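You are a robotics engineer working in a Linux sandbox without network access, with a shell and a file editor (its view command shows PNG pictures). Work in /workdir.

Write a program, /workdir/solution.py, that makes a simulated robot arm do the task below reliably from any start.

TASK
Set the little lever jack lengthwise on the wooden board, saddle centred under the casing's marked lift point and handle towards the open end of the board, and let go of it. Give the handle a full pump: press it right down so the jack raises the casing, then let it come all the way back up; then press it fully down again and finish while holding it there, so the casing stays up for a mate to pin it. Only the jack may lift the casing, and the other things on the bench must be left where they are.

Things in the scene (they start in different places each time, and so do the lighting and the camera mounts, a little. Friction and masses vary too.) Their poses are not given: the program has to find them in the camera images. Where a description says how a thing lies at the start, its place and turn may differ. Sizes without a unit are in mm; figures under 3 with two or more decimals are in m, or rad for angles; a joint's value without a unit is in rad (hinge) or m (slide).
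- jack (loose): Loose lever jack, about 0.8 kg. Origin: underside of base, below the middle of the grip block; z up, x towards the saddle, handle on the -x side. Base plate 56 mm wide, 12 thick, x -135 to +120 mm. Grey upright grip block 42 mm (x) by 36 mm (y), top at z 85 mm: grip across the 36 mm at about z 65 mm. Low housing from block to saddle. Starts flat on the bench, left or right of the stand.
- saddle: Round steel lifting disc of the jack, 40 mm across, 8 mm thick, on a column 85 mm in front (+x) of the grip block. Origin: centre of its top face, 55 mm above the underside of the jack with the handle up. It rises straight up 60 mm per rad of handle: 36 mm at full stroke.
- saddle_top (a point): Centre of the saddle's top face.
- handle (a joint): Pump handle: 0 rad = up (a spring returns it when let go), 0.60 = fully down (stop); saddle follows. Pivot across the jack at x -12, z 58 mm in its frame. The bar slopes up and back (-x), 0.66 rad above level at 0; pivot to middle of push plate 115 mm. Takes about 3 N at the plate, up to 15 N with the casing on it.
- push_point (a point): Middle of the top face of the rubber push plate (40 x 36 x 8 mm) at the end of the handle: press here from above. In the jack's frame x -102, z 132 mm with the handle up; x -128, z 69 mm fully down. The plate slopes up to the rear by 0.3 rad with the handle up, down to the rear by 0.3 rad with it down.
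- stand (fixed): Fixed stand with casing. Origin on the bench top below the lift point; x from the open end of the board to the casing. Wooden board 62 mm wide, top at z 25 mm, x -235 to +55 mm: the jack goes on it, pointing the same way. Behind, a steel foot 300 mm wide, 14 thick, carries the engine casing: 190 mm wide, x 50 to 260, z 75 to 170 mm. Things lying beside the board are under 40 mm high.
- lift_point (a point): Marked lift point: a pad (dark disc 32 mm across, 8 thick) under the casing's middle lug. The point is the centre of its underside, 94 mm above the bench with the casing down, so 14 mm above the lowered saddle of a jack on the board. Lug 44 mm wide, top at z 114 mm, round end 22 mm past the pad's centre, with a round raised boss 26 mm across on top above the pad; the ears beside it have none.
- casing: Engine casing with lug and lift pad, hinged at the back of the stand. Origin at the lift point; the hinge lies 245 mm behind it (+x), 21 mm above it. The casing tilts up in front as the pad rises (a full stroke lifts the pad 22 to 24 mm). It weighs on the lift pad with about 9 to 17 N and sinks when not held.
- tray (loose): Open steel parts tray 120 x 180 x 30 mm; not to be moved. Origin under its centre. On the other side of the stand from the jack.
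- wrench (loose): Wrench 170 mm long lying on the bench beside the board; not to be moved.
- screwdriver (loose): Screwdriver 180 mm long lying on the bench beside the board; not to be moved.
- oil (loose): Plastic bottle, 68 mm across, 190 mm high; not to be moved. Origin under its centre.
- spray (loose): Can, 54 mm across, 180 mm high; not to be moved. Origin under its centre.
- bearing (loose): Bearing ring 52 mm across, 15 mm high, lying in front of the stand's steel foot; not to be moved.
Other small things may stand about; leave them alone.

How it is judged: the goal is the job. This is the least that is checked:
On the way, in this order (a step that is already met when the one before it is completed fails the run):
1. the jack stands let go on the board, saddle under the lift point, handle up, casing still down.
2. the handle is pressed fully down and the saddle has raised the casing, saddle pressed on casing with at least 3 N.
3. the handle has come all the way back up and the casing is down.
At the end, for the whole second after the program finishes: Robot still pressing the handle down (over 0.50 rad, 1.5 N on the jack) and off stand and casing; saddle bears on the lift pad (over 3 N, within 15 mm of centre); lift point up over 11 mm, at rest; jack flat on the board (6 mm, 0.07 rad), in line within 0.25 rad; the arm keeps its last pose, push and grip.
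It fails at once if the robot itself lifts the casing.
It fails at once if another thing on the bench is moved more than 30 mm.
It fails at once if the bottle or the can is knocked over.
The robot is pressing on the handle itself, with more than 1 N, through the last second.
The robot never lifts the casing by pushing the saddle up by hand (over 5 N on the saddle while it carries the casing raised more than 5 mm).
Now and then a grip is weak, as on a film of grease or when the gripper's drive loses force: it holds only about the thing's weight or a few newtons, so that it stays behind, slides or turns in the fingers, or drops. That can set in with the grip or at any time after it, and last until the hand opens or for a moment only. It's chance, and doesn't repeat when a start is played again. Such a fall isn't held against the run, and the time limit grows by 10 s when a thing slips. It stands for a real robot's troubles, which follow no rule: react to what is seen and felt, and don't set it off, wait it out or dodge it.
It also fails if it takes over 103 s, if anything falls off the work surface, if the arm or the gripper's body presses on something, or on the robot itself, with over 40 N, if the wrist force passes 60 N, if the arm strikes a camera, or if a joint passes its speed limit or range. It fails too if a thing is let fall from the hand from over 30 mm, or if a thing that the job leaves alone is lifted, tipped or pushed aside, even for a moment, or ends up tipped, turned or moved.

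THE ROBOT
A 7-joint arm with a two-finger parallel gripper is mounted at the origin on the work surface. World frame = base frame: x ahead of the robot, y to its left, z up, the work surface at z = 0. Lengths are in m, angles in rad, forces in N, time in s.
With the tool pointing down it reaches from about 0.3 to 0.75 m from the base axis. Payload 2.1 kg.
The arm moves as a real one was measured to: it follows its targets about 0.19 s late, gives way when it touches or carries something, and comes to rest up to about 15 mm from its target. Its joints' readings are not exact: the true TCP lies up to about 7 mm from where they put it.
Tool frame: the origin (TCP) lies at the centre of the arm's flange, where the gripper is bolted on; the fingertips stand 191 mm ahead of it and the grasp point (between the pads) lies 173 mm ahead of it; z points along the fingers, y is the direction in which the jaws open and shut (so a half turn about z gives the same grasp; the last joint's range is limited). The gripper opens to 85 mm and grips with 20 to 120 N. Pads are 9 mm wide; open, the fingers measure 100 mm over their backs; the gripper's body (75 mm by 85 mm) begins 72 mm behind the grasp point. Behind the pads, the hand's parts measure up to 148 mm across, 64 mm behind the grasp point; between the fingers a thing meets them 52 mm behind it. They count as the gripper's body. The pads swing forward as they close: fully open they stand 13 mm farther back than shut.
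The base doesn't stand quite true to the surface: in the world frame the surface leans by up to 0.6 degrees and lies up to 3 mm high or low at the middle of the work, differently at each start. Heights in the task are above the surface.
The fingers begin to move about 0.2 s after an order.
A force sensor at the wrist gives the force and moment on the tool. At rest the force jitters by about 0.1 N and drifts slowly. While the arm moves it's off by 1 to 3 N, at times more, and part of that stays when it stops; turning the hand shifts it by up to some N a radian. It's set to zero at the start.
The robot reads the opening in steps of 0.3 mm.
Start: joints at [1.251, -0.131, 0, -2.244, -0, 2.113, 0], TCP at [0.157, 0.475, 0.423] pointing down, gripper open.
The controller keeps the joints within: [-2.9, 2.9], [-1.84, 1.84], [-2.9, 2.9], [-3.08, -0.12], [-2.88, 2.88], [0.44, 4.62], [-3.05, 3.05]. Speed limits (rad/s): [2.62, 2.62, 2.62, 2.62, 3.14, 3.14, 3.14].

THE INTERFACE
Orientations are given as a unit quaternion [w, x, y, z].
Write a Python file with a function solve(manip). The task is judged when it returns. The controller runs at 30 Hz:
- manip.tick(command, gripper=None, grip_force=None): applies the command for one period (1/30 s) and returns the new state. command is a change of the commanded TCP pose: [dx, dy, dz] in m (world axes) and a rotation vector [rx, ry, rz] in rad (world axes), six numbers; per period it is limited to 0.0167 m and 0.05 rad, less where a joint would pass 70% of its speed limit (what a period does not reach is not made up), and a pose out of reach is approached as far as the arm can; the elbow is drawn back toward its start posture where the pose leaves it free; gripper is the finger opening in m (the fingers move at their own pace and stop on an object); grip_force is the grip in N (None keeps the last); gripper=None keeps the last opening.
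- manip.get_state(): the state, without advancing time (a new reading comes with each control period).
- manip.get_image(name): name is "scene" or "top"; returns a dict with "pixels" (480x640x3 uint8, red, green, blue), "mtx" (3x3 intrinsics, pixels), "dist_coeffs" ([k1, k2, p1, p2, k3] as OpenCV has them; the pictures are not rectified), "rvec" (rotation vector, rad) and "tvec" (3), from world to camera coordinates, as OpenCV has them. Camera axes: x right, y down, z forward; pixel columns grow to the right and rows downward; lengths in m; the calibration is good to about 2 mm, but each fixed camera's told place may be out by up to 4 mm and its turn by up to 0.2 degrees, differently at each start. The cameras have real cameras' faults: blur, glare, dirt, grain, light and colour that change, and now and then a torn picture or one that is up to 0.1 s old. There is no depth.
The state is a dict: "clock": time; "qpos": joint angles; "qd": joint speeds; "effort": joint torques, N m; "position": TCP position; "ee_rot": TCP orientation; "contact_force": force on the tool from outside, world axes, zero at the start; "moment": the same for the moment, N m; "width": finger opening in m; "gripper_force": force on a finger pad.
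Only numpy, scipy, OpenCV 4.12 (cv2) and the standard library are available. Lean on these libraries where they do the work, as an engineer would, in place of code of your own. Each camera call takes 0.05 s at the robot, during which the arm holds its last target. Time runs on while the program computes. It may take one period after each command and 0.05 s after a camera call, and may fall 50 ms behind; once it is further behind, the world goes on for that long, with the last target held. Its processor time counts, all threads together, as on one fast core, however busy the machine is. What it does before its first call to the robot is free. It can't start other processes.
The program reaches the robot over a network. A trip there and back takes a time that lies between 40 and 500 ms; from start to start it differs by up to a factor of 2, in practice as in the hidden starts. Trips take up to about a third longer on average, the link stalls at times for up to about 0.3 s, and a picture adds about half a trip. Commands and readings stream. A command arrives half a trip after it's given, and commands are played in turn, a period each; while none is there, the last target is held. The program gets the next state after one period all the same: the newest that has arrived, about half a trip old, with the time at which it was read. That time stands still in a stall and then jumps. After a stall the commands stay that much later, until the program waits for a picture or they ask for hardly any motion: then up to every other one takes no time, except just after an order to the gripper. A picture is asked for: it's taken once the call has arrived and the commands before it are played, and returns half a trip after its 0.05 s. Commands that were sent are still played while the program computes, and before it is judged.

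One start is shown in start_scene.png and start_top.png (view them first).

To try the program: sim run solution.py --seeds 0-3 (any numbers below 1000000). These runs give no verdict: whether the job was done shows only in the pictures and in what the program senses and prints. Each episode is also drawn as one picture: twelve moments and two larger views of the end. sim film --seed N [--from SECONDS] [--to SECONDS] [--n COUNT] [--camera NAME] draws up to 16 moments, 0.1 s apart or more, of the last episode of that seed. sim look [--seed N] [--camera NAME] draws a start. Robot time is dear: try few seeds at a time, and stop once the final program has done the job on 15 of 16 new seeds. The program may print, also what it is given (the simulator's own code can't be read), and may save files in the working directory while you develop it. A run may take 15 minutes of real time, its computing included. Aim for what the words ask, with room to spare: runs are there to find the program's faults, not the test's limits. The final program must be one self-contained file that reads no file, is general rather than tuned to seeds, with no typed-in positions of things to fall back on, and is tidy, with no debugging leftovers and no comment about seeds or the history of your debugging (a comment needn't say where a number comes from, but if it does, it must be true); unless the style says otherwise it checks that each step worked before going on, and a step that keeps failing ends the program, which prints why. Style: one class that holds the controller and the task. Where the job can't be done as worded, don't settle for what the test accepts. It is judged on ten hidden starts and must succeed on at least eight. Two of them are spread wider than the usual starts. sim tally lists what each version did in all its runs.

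View /workdir/start_scene.png

View /workdir/start_top.png

```bash
cd /workdir; ls -la; sim --help; sim run --help; sim look --help; sim film --help; nproc; python3 -c "import cv2,scipy,numpy;print(cv2.__version__,scipy.__version__,numpy.__version__)"; pip list 2>/dev/null
```

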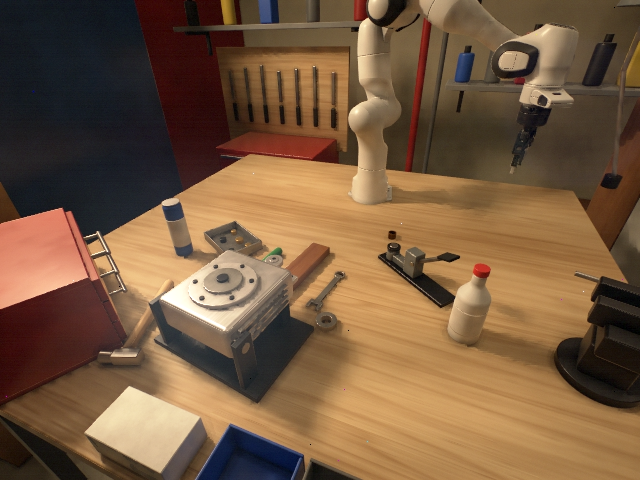

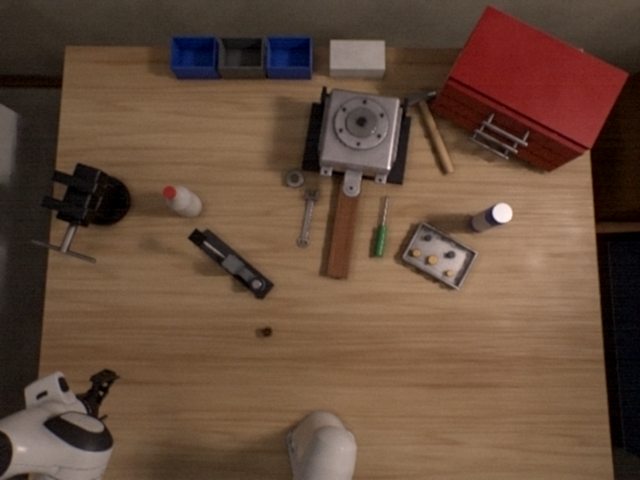

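```text
total 800
drwxr-xr-x  3 agent agent   4096 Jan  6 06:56 .
drwxr-xr-x 23 root  root    4096 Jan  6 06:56 ..
drwxr-xr-x  2 agent agent   4096 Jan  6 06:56 pics
-rw-r--r--  1 agent agent 438262 Jan  1  1970 start_scene.png
-rw-r--r--  1 agent agent 366292 Jan  1  1970 start_top.png
usage: sim [-h] {run,look,film,tally} ...

positional arguments:
  {run,look,film,tally}

options:
  -h, --help            show this help message and exit
usage: sim run [-h] [--seeds SEEDS] [--film] program

positional arguments:
  program

options:
  -h, --help     show this help message and exit
  --seeds SEEDS
  --film
usage: sim look [-h] [--seed SEED] [--camera CAMERA]

options:
  -h, --help       show this help message and exit
  --seed SEED
  --camera CAMERA
usage: sim film [-h] [--seed SEED] [--from START] [--to STOP] [--n N]
                [--camera CAMERA]

options:
  -h, --help       show this help message and exit
  --seed SEED
  --from START
  --to STOP
  --n N
  --camera CAMERA
4
4.12.0 1.16.1 2.3.5
```

```bash
cd /workdir; mkdir -p data; cat > grab.py <<'E'
import numpy as np, pickle, time, os
def solve(manip):
    s=manip.get_state(); print(s)
    ims={'top':[], 'scene':[]}
    for i in range(4):
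        for n in ims:
            ims[n].append(manip.get_image(n))
    print(manip.get_state()['clock'])
    for n in ims:
        d=ims[n][0]; print(n,{k:np.round(v,4).tolist() for k,v in d.items() if k!='pixels'})
    k=int(abs(ims['top'][0]['tvec'][0])*1e6)
    pickle.dump((s,ims),open('/workdir/data/g_%d_%d.pkl'%(time.time(),k),'wb'))
E
time sim run grab.py --seeds 0-7; ls data pics; sim tally
```

```text
seed 0: ran (2.98 s)
  peaks (forces smoothed over 0.04 s; joint_speed as a share of its limit): {'wrist_N': 0.03, 'joint_speed': 0.0}
  printed:
    {'clock': 0.0, 'qpos': array([ 1.25099757e+00, -1.31762481e-01, -5.25034786e-05, -2.24295804e+00,
            3.65563566e-08,  2.11283728e+00,  4.37979671e-06]), 'qd': array([-6.25352478e-04, -4.49890272e-04, -3.40699056e-04,  1.52610164e-04,
            5.51676528e-04,  1.36265517e-03,  6.76011610e-05]), 'effort': array([ -0.09544745, -26.21064013,  -0.13828451,  22.89375872,
             0.67225348,   2.3179356 ,   0.02696144]), 'position': array([0.1572664 , 0.47480202, 0.4234028 ]), 'ee_rot': array([-4.83407828e-04,  8.10687435e-01,  5.85478616e-01,  6.63430531e-04]), 'contact_force': array([0., 0., 0.]), 'moment': array([-0.00169411, -0.00109581, -0.0025482 ]), 'gripper_force': 0.0, 'width': 0.08534599999999999}
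    1.6333
    top {'mtx': [[439.7733, 0.0, 319.5], [0.0, 439.7733, 239.5], [0.0, 0.0, 1.0]], 'dist_coeffs': [-0.05, 0.06, 0.0, 0.0, 0.0], 'rvec': [2.1455, -2.1587, 0.138], 'tvec': [-0.0029, 0.5519, 1.1732]}
    scene {'mtx': [[330.2667, 0.0, 319.5], [0.0, 330.2667, 239.5], [0.0, 0.0, 1.0]], 'dist_coeffs': [-0.0033, 0.0014, 0.0, 0.0, 0.0], 'rvec': [1.3477, 1.9821, -1.0211], 'tvec': [0.183, -0.2056, 1.3999]}
seed 1: ran (2.73 s)
  peaks (forces smoothed over 0.04 s; joint_speed as a share of its limit): {'wrist_N': 0.03, 'joint_speed': 0.0}
  printed:
    {'clock': 0.0, 'qpos': array([ 1.25100065e+00, -1.31754437e-01, -1.93105695e-05, -2.24296153e+00,
            6.30771298e-07,  2.11284412e+00, -1.12560680e-06]), 'qd': array([-0.00055475, -0.00032097,  0.00049634,  0.00044458,  0.00028943,
            0.00083288,  0.00037992]), 'effort': array([ -0.24867281, -25.93429381,  -0.2964189 ,  23.02299776,
             0.71913361,   2.35586678,   0.02642598]), 'position': array([0.15724912, 0.47480843, 0.42339777]), 'ee_rot': array([-4.80485383e-04,  8.10675378e-01,  5.85495314e-01,  6.62652100e-04]), 'contact_force': array([0., 0., 0.]), 'moment': array([ 0.00251459, -0.00575327,  0.00170216]), 'gripper_force': 0.0, 'width': 0.08534599999999999}
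    1.3833
    top {'mtx': [[439.7733, 0.0, 319.5], [0.0, 439.7733, 239.5], [0.0, 0.0, 1.0]], 'dist_coeffs': [-0.05, 0.06, 0.0, 0.0, 0.0], 'rvec': [2.1312, -2.1747, 0.1421], 'tvec': [0.0175, 0.5506, 1.1944]}
    scene {'mtx': [[330.2667, 0.0, 319.5], [0.0, 330.2667, 239.5], [0.0, 0.0, 1.0]], 'dist_coeffs': [-0.0033, 0.0014, 0.0, 0.0, 0.0], 'rvec': [1.3648, 1.922, -1.033], 'tvec': [0.154, -0.202, 1.386]}
seed 2: ran (2.82 s)
  peaks (forces smoothed over 0.04 s; joint_speed as a share of its limit): {'wrist_N': 0.04, 'joint_speed': 0.0}
  printed:
    {'clock': 0.0, 'qpos': array([ 1.25100411e+00, -1.31761090e-01, -6.38606312e-05, -2.24295829e+00,
           -2.31244563e-06,  2.11284677e+00,  5.74076970e-07]), 'qd': array([ 0.00046115, -0.00035888,  0.0004484 , -0.00080184,  0.0003756 ,
            0.00014901,  0.00038341]), 'effort': array([ -0.05740339, -26.25739447,  -0.14649745,  22.87747862,
             0.68642561,   2.31734342,  -0.029416  ]), 'position': array([0.15726921, 0.47480223, 0.42340282]), 'ee_rot': array([-4.85493242e-04,  8.10687345e-01,  5.85478734e-01,  6.66769236e-04]), 'contact_force': array([0., 0., 0.]), 'moment': array([ 0.00063329,  0.00330392, -0.00179944]), 'gripper_force': 0.0, 'width': 0.08534599999999999}
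    1.475
    top {'mtx': [[439.7733, 0.0, 319.5], [0.0, 439.7733, 239.5], [0.0, 0.0, 1.0]], 'dist_coeffs': [-0.05, 0.06, 0.0, 0.0, 0.0], 'rvec': [2.177, -2.1421, 0.1686], 'tvec': [-0.0151, 0.5535, 1.1934]}
    scene {'mtx': [[330.2667, 0.0, 319.5], [0.0, 330.2667, 239.5], [0.0, 0.0, 1.0]], 'dist_coeffs': [-0.0033, 0.0014, 0.0, 0.0, 0.0], 'rvec': [1.3595, 1.976, -1.0561], 'tvec': [0.2069, -0.2148, 1.4067]}
seed 3: ran (3.26 s)
  peaks (forces smoothed over 0.04 s; joint_speed as a share of its limit): {'wrist_N': 0.03, 'joint_speed': 0.0}
  printed:
    {'clock': 0.0, 'qpos': array([ 1.25100104e+00, -1.31761367e-01, -1.34292176e-04, -2.24295965e+00,
            4.48849893e-06,  2.11284285e+00,  1.72967237e-06]), 'qd': array([ 1.23638973e-04, -3.05304303e-04, -2.30832607e-04, -5.54170747e-04,
            2.10382430e-06, -4.36681833e-04, -4.54489161e-05]), 'effort': array([  0.23979462, -26.2001763 ,   0.15772264,  22.83936065,
             0.69023952,   2.35008734,   0.03559095]), 'position': array([0.15730408, 0.47478988, 0.42340199]), 'ee_rot': array([-4.90118399e-04,  8.10710051e-01,  5.85447297e-01,  6.60343572e-04]), 'contact_force': array([0., 0., 0.]), 'moment': array([-0.00167357, -0.00232657, -0.00355772]), 'gripper_force': 0.0, 'width': 0.08534599999999999}
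    1.8917
    top {'mtx': [[439.7733, 0.0, 319.5], [0.0, 439.7733, 239.5], [0.0, 0.0, 1.0]], 'dist_coeffs': [-0.05, 0.06, 0.0, 0.0, 0.0], 'rvec': [2.1802, -2.1314, 0.1107], 'tvec': [0.0098, 0.5311, 1.2027]}
    scene {'mtx': [[330.2667, 0.0, 319.5], [0.0, 330.2667, 239.5], [0.0, 0.0, 1.0]], 'dist_coeffs': [-0.0033, 0.0014, 0.0, 0.0, 0.0], 'rvec': [1.3701, 1.974, -1.0334], 'tvec': [0.1962, -0.2216, 1.4005]}
seed 4: ran (2.65 s)
  peaks (forces smoothed over 0.04 s; joint_speed as a share of its limit): {'wrist_N': 0.05, 'joint_speed': 0.0}
  printed:
    {'clock': 0.0, 'qpos': array([ 1.25100108e+00, -1.31754312e-01, -3.45014547e-05, -2.24295750e+00,
            1.39349066e-06,  2.11284230e+00, -4.49046582e-06]), 'qd': array([-2.65108733e-04, -3.54338367e-04, -9.24404921e-05,  5.95464502e-04,
            2.58524825e-04,  2.76654426e-04,  7.61523882e-06]), 'effort': array([ -0.1660462 , -26.01405104,  -0.28472065,  22.97345145,
             0.66354973,   2.4087627 ,  -0.04200866]), 'position': array([0.15725644, 0.4748068 , 0.4233994 ]), 'ee_rot': array([-4.82161126e-04,  8.10678791e-01,  5.85490586e-01,  6.62722409e-04]), 'contact_force': array([0., 0., 0.]), 'moment': array([ 0.00660818, -0.00474627,  0.00709643]), 'gripper_force': 0.0, 'width': 0.08534599999999999}
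    1.3083
    top {'mtx': [[439.7733, 0.0, 319.5], [0.0, 439.7733, 239.5], [0.0, 0.0, 1.0]], 'dist_coeffs': [-0.05, 0.06, 0.0, 0.0, 0.0], 'rvec': [2.1576, -2.1312, 0.1331], 'tvec': [0.0068, 0.5554, 1.1989]}
    scene {'mtx': [[330.2667, 0.0, 319.5], [0.0, 330.2667, 239.5], [0.0, 0.0, 1.0]], 'dist_coeffs': [-0.0033, 0.0014, 0.0, 0.0, 0.0], 'rvec': [1.359, 1.931, -1.0618], 'tvec': [0.1554, -0.1823, 1.4196]}
seed 5: ran (2.64 s)
  peaks (forces smoothed over 0.04 s; joint_speed as a share of its limit): {'wrist_N': 0.03, 'joint_speed': 0.0}
  printed:
    {'clock': 0.0, 'qpos': array([ 1.25100162e+00, -1.31764383e-01, -5.05214608e-05, -2.24296209e+00,
            1.91721683e-06,  2.11283922e+00, -5.11905711e-06]), 'qd': array([-0.00033024, -0.00084157,  0.00018237,  0.00022569,  0.00055032,
           -0.00105123, -0.00058938]), 'effort': array([ -0.08040439, -26.33756767,  -0.16228387,  22.79804067,
             0.65038226,   2.30238149,   0.04846485]), 'position': array([0.15726315, 0.47480214, 0.42340205]), 'ee_rot': array([-4.83891705e-04,  8.10683175e-01,  5.85484514e-01,  6.62948729e-04]), 'contact_force': array([0., 0., 0.]), 'moment': array([-0.00055847,  0.00149484,  0.00239624]), 'gripper_force': 0.0, 'width': 0.08534599999999999}
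    1.3083
    top {'mtx': [[439.7733, 0.0, 319.5], [0.0, 439.7733, 239.5], [0.0, 0.0, 1.0]], 'dist_coeffs': [-0.05, 0.06, 0.0, 0.0, 0.0], 'rvec': [2.1451, -2.1759, 0.1466], 'tvec': [0.0042, 0.5413, 1.1873]}
    scene {'mtx': [[330.2667, 0.0, 319.5], [0.0, 330.2667, 239.5], [0.0, 0.0, 1.0]], 'dist_coeffs': [-0.0033, 0.0014, 0.0, 0.0, 0.0], 'rvec': [1.3209, 1.9791, -1.0232], 'tvec': [0.2008, -0.1958, 1.3935]}
seed 6: ran (3.6 s)
  peaks (forces smoothed over 0.04 s; joint_speed as a share of its limit): {'wrist_N': 0.06, 'joint_speed': 0.0}
  printed:
    {'clock': 0.0, 'qpos': array([ 1.25099752e+00, -1.31759417e-01, -2.19133315e-05, -2.24296036e+00,
           -3.09620322e-06,  2.11284595e+00, -1.88129400e-07]), 'qd': array([-1.14078163e-04, -1.37826494e-04,  8.19672738e-05,  5.89909020e-04,
            4.18858143e-04,  4.14359264e-05, -2.68715965e-04]), 'effort': array([-1.82048617e-01, -2.60051261e+01, -3.05426091e-01,  2.29500664e+01,
            6.28746809e-01,  2.36068259e+00, -9.83539169e-03]), 'position': array([0.15725203, 0.47480748, 0.42340096]), 'ee_rot': array([-4.81659562e-04,  8.10676759e-01,  5.85493396e-01,  6.66716991e-04]), 'contact_force': array([0., 0., 0.]), 'moment': array([0.00290723, 0.00105797, 0.00134839]), 'gripper_force': 0.0, 'width': 0.08534599999999999}
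    2.225
    top {'mtx': [[439.7733, 0.0, 319.5], [0.0, 439.7733, 239.5], [0.0, 0.0, 1.0]], 'dist_coeffs': [-0.05, 0.06, 0.0, 0.0, 0.0], 'rvec': [2.179, -2.1531, 0.1156], 'tvec': [-0.0143, 0.5556, 1.1983]}
    scene {'mtx': [[330.2667, 0.0, 319.5], [0.0, 330.2667, 239.5], [0.0, 0.0, 1.0]], 'dist_coeffs': [-0.0033, 0.0014, 0.0, 0.0, 0.0], 'rvec': [1.3645, 1.9526, -1.0271], 'tvec': [0.165, -0.2036, 1.4003]}
seed 7: ran (2.88 s)
  peaks (forces smoothed over 0.04 s; joint_speed as a share of its limit): {'wrist_N': 0.04, 'joint_speed': 0.0}
  printed:
    {'clock': 0.0, 'qpos': array([ 1.25099847e+00, -1.31762355e-01, -8.19398211e-05, -2.24296330e+00,
            1.45466566e-06,  2.11283932e+00, -5.08115382e-07]), 'qd': array([ 4.60028127e-05, -2.34495249e-04,  4.88061212e-04, -3.08074804e-04,
            2.04908546e-04,  4.73530498e-04, -2.48645222e-04]), 'effort': array([  0.11623595, -26.34751493,  -0.10295456,  22.91856926,
             0.65794075,   2.25343528,   0.0305126 ]), 'position': array([0.15727978, 0.47479654, 0.42340049]), 'ee_rot': array([-4.84478010e-04,  8.10694497e-01,  5.85468839e-01,  6.60594849e-04]), 'contact_force': array([0., 0., 0.]), 'moment': array([-0.00354877,  0.00237656,  0.00643826]), 'gripper_force': 0.0, 'width': 0.08534599999999999}
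    1.5333
    top {'mtx': [[439.7733, 0.0, 319.5], [0.0, 439.7733, 239.5], [0.0, 0.0, 1.0]], 'dist_coeffs': [-0.05, 0.06, 0.0, 0.0, 0.0], 'rvec': [2.1634, -2.1052, 0.1328], 'tvec': [0.0037, 0.5475, 1.1719]}
    scene {'mtx': [[330.2667, 0.0, 319.5], [0.0, 330.2667, 239.5], [0.0, 0.0, 1.0]], 'dist_coeffs': [-0.0033, 0.0014, 0.0, 0.0, 0.0], 'rvec': [1.3726, 1.9531, -1.0546], 'tvec': [0.1956, -0.2053, 1.3715]}
8 run
data:
g_1799218648_15076.pkl
g_1799218649_17526.pkl
g_1799218651_2946.pkl
g_1799218651_9808.pkl
g_1799218671_6756.pkl
g_1799218675_3748.pkl
g_1799218676_14291.pkl
g_1799218676_4168.pkl

pics:
version 1, grab.py: 8 runs, on seeds 0-7; peak wrist force 0 N, highest fall 0 mm, largest shift of a thing to be left alone 0 mm
The program as it stands hasn't run.

real	0m57.289s
user	0m0.059s
sys	0m0.008s
```

```bash
cd /workdir; cat > ren.py <<'E'
import glob,pickle,os,numpy as np,cv2
m={'2946':0,'17526':1,'15076':2,'9808':3,'6756':4,'4168':5,'14291':6,'3748':7}
for f in glob.glob('data/g_*'):
    os.rename(f,'data/s%d.pkl'%m[f.split('_')[-1][:-4]])
for cam in ['top','scene']:
  for h in range(2):
    L=[pickle.load(open('data/s%d.pkl'%i,'rb'))[1][cam][0]['pixels'][:,:,::-1] for i in range(4*h,4*h+4)]
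    cv2.imwrite('pics/m_%s%d.png'%(cam,h),np.vstack([np.hstack(L[:2]),np.hstack(L[2:])]))
E
python3 ren.py
```

View /workdir/pics/m_top0.png

View /workdir/pics/m_top1.png

View /workdir/pics/m_scene0.png

View /workdir/pics/m_scene1.png

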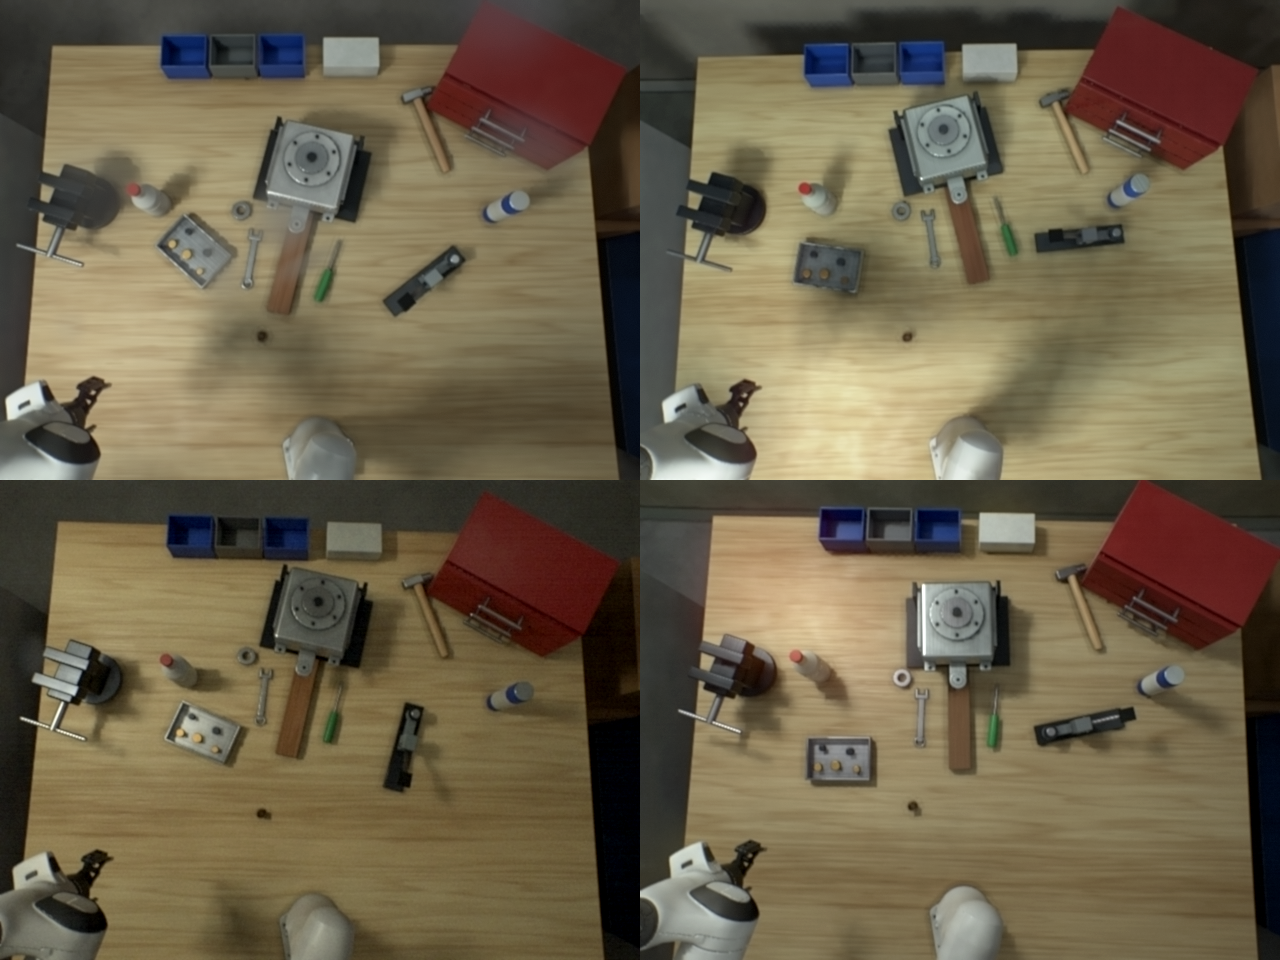

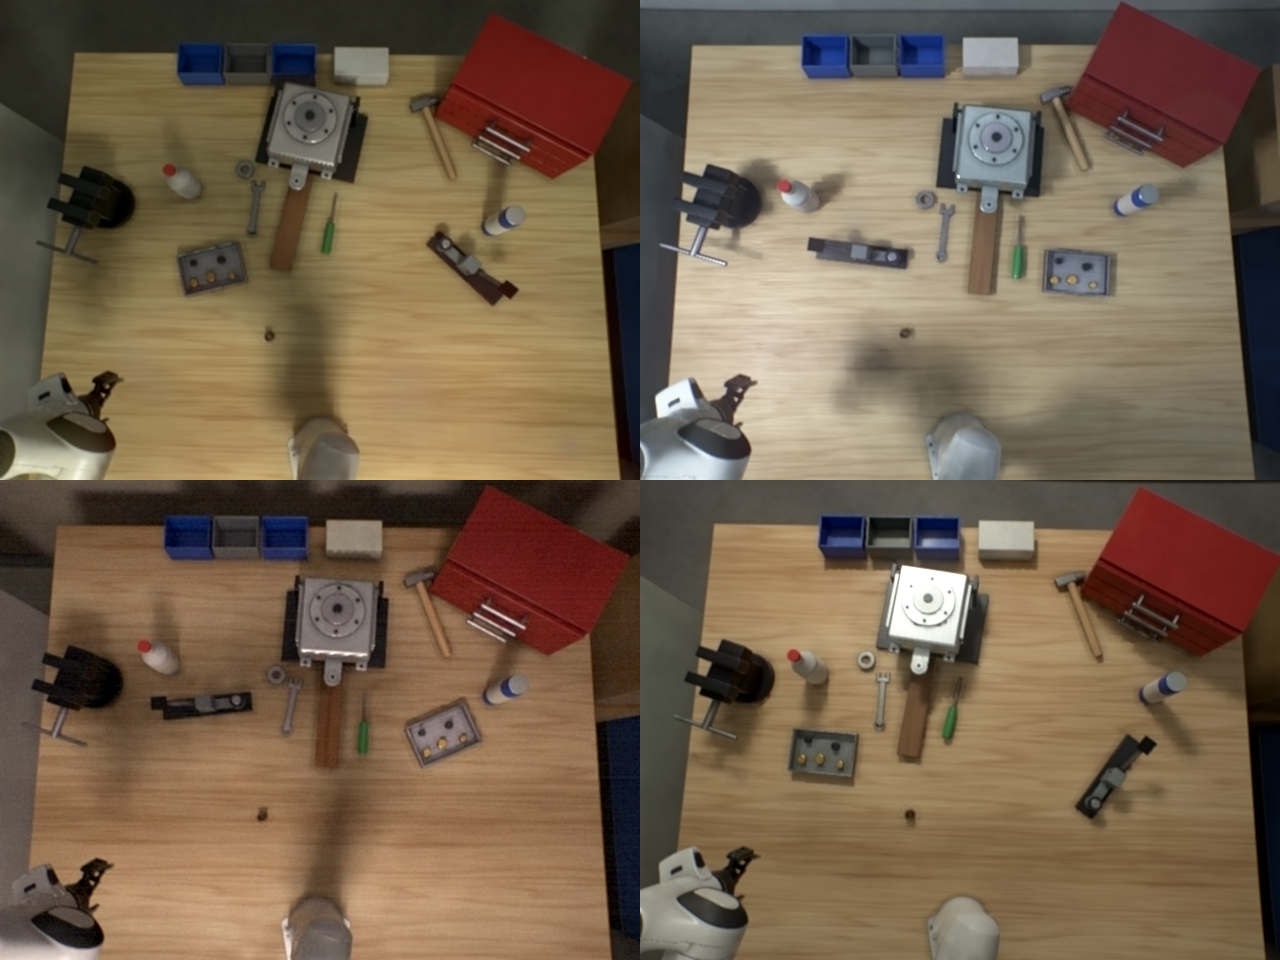

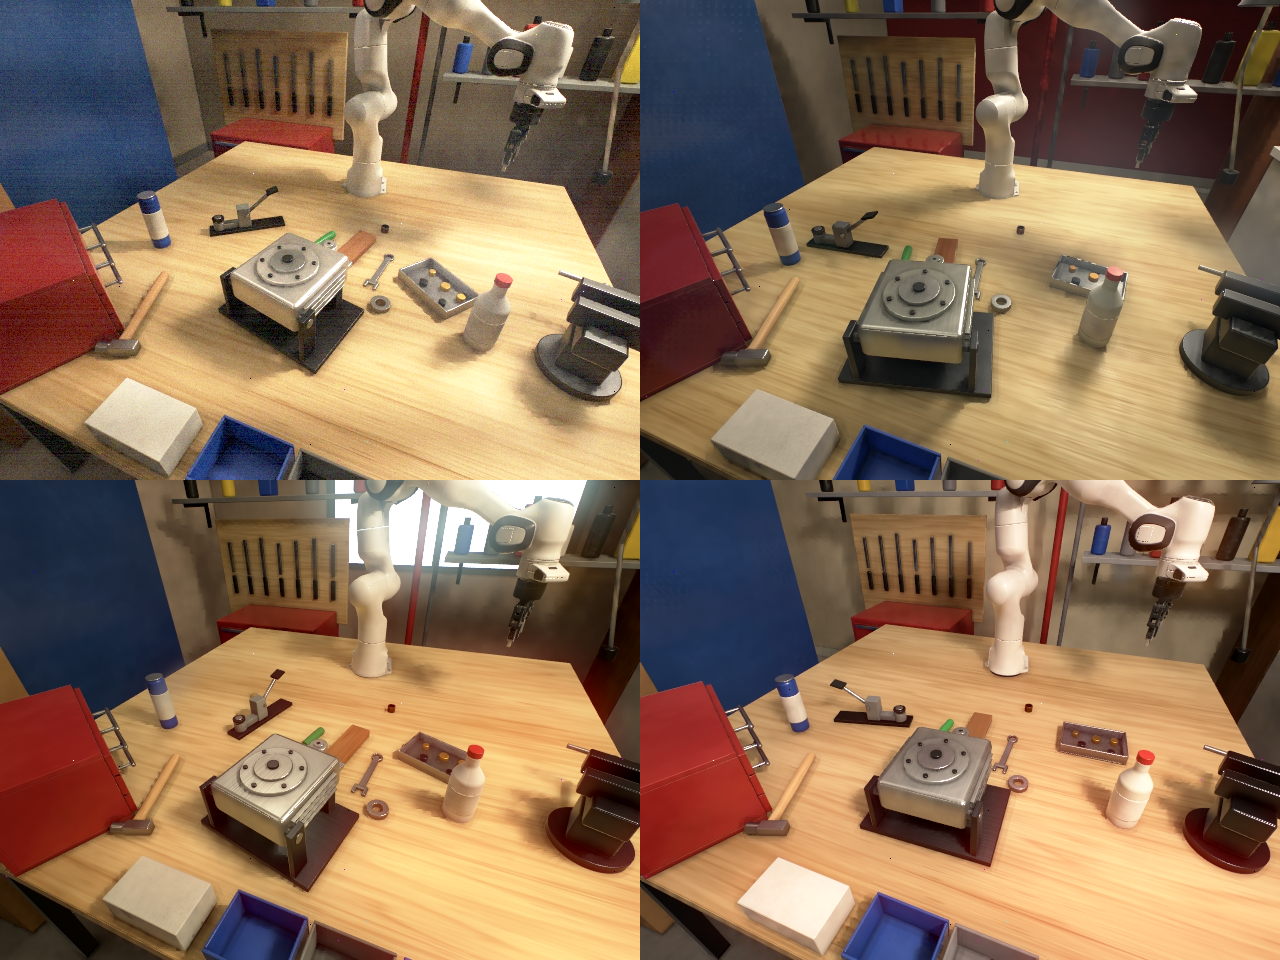

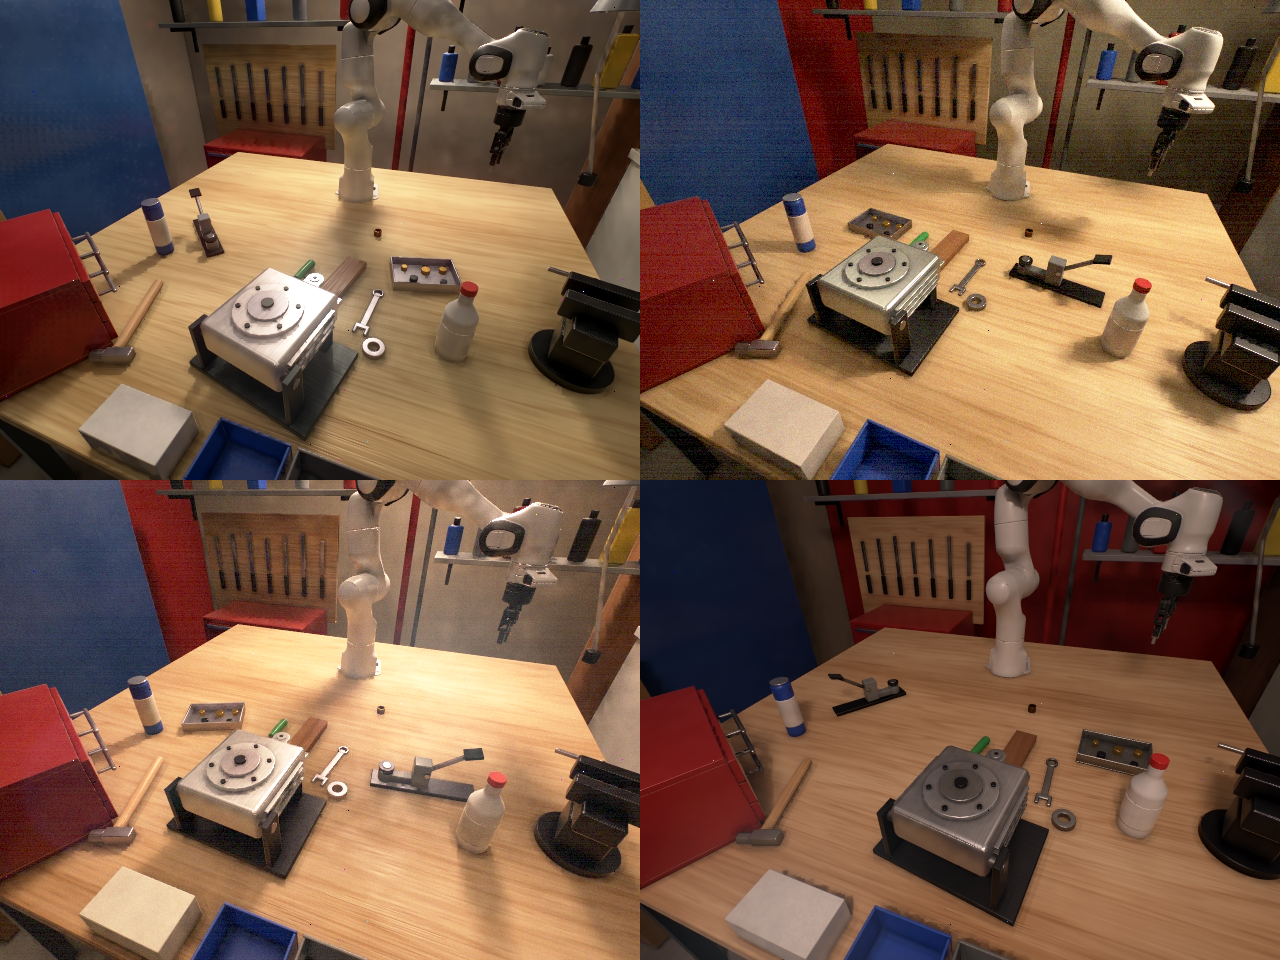

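```bash
cd /workdir; cat > z.py <<'E'
import pickle,numpy as np,cv2
def load(i,cam):
    L=pickle.load(open('data/s%d.pkl'%i,'rb'))[1][cam]
    d=dict(L[0]); d['pixels']=np.median([x['pixels'] for x in L],0).astype(np.uint8); return d
J=[(425,280),(440,238),(405,268),(445,245),(472,268),(218,252),(202,225),(475,295)]
S=[(300,235),(322,215),(305,205),(320,220),(297,205),(347,225),(332,215),(278,205)]
for nm,P,r in (('j',J,62),('s',S,80)):
    T=[cv2.resize(load(i,'top')['pixels'][y-r:y+r,x-r:x+r,::-1],(480,480),interpolation=cv2.INTER_CUBIC) for i,(x,y) in enumerate(P)]
    cv2.imwrite('pics/z%s.png'%nm,np.vstack([np.hstack(T[:4]),np.hstack(T[4:])]))
J=[(245,212),(205,232),(258,222),(230,222),(205,222),(420,278),(425,295),(228,212)]
r=62
T=[cv2.resize(load(i,'scene')['pixels'][y-r:y+r,x-r:x+r,::-1],(480,480),interpolation=cv2.INTER_CUBIC) for i,(x,y) in enumerate(J)]
cv2.imwrite('pics/zjs.png',np.vstack([np.hstack(T[:4]),np.hstack(T[4:])]))
for c in ('top','scene'):
    d=load(0,c);R=cv2.Rodrigues(d['rvec'])[0];print(-R.T@d['tvec'])
E
python3 z.py
```

View /workdir/pics/zj.png

View /workdir/pics/zs.png

View /workdir/pics/zjs.png

```text
[ 0.39373069 -0.00956059  1.2352955 ]
[1.24751527 0.28025126 0.63300732]
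```

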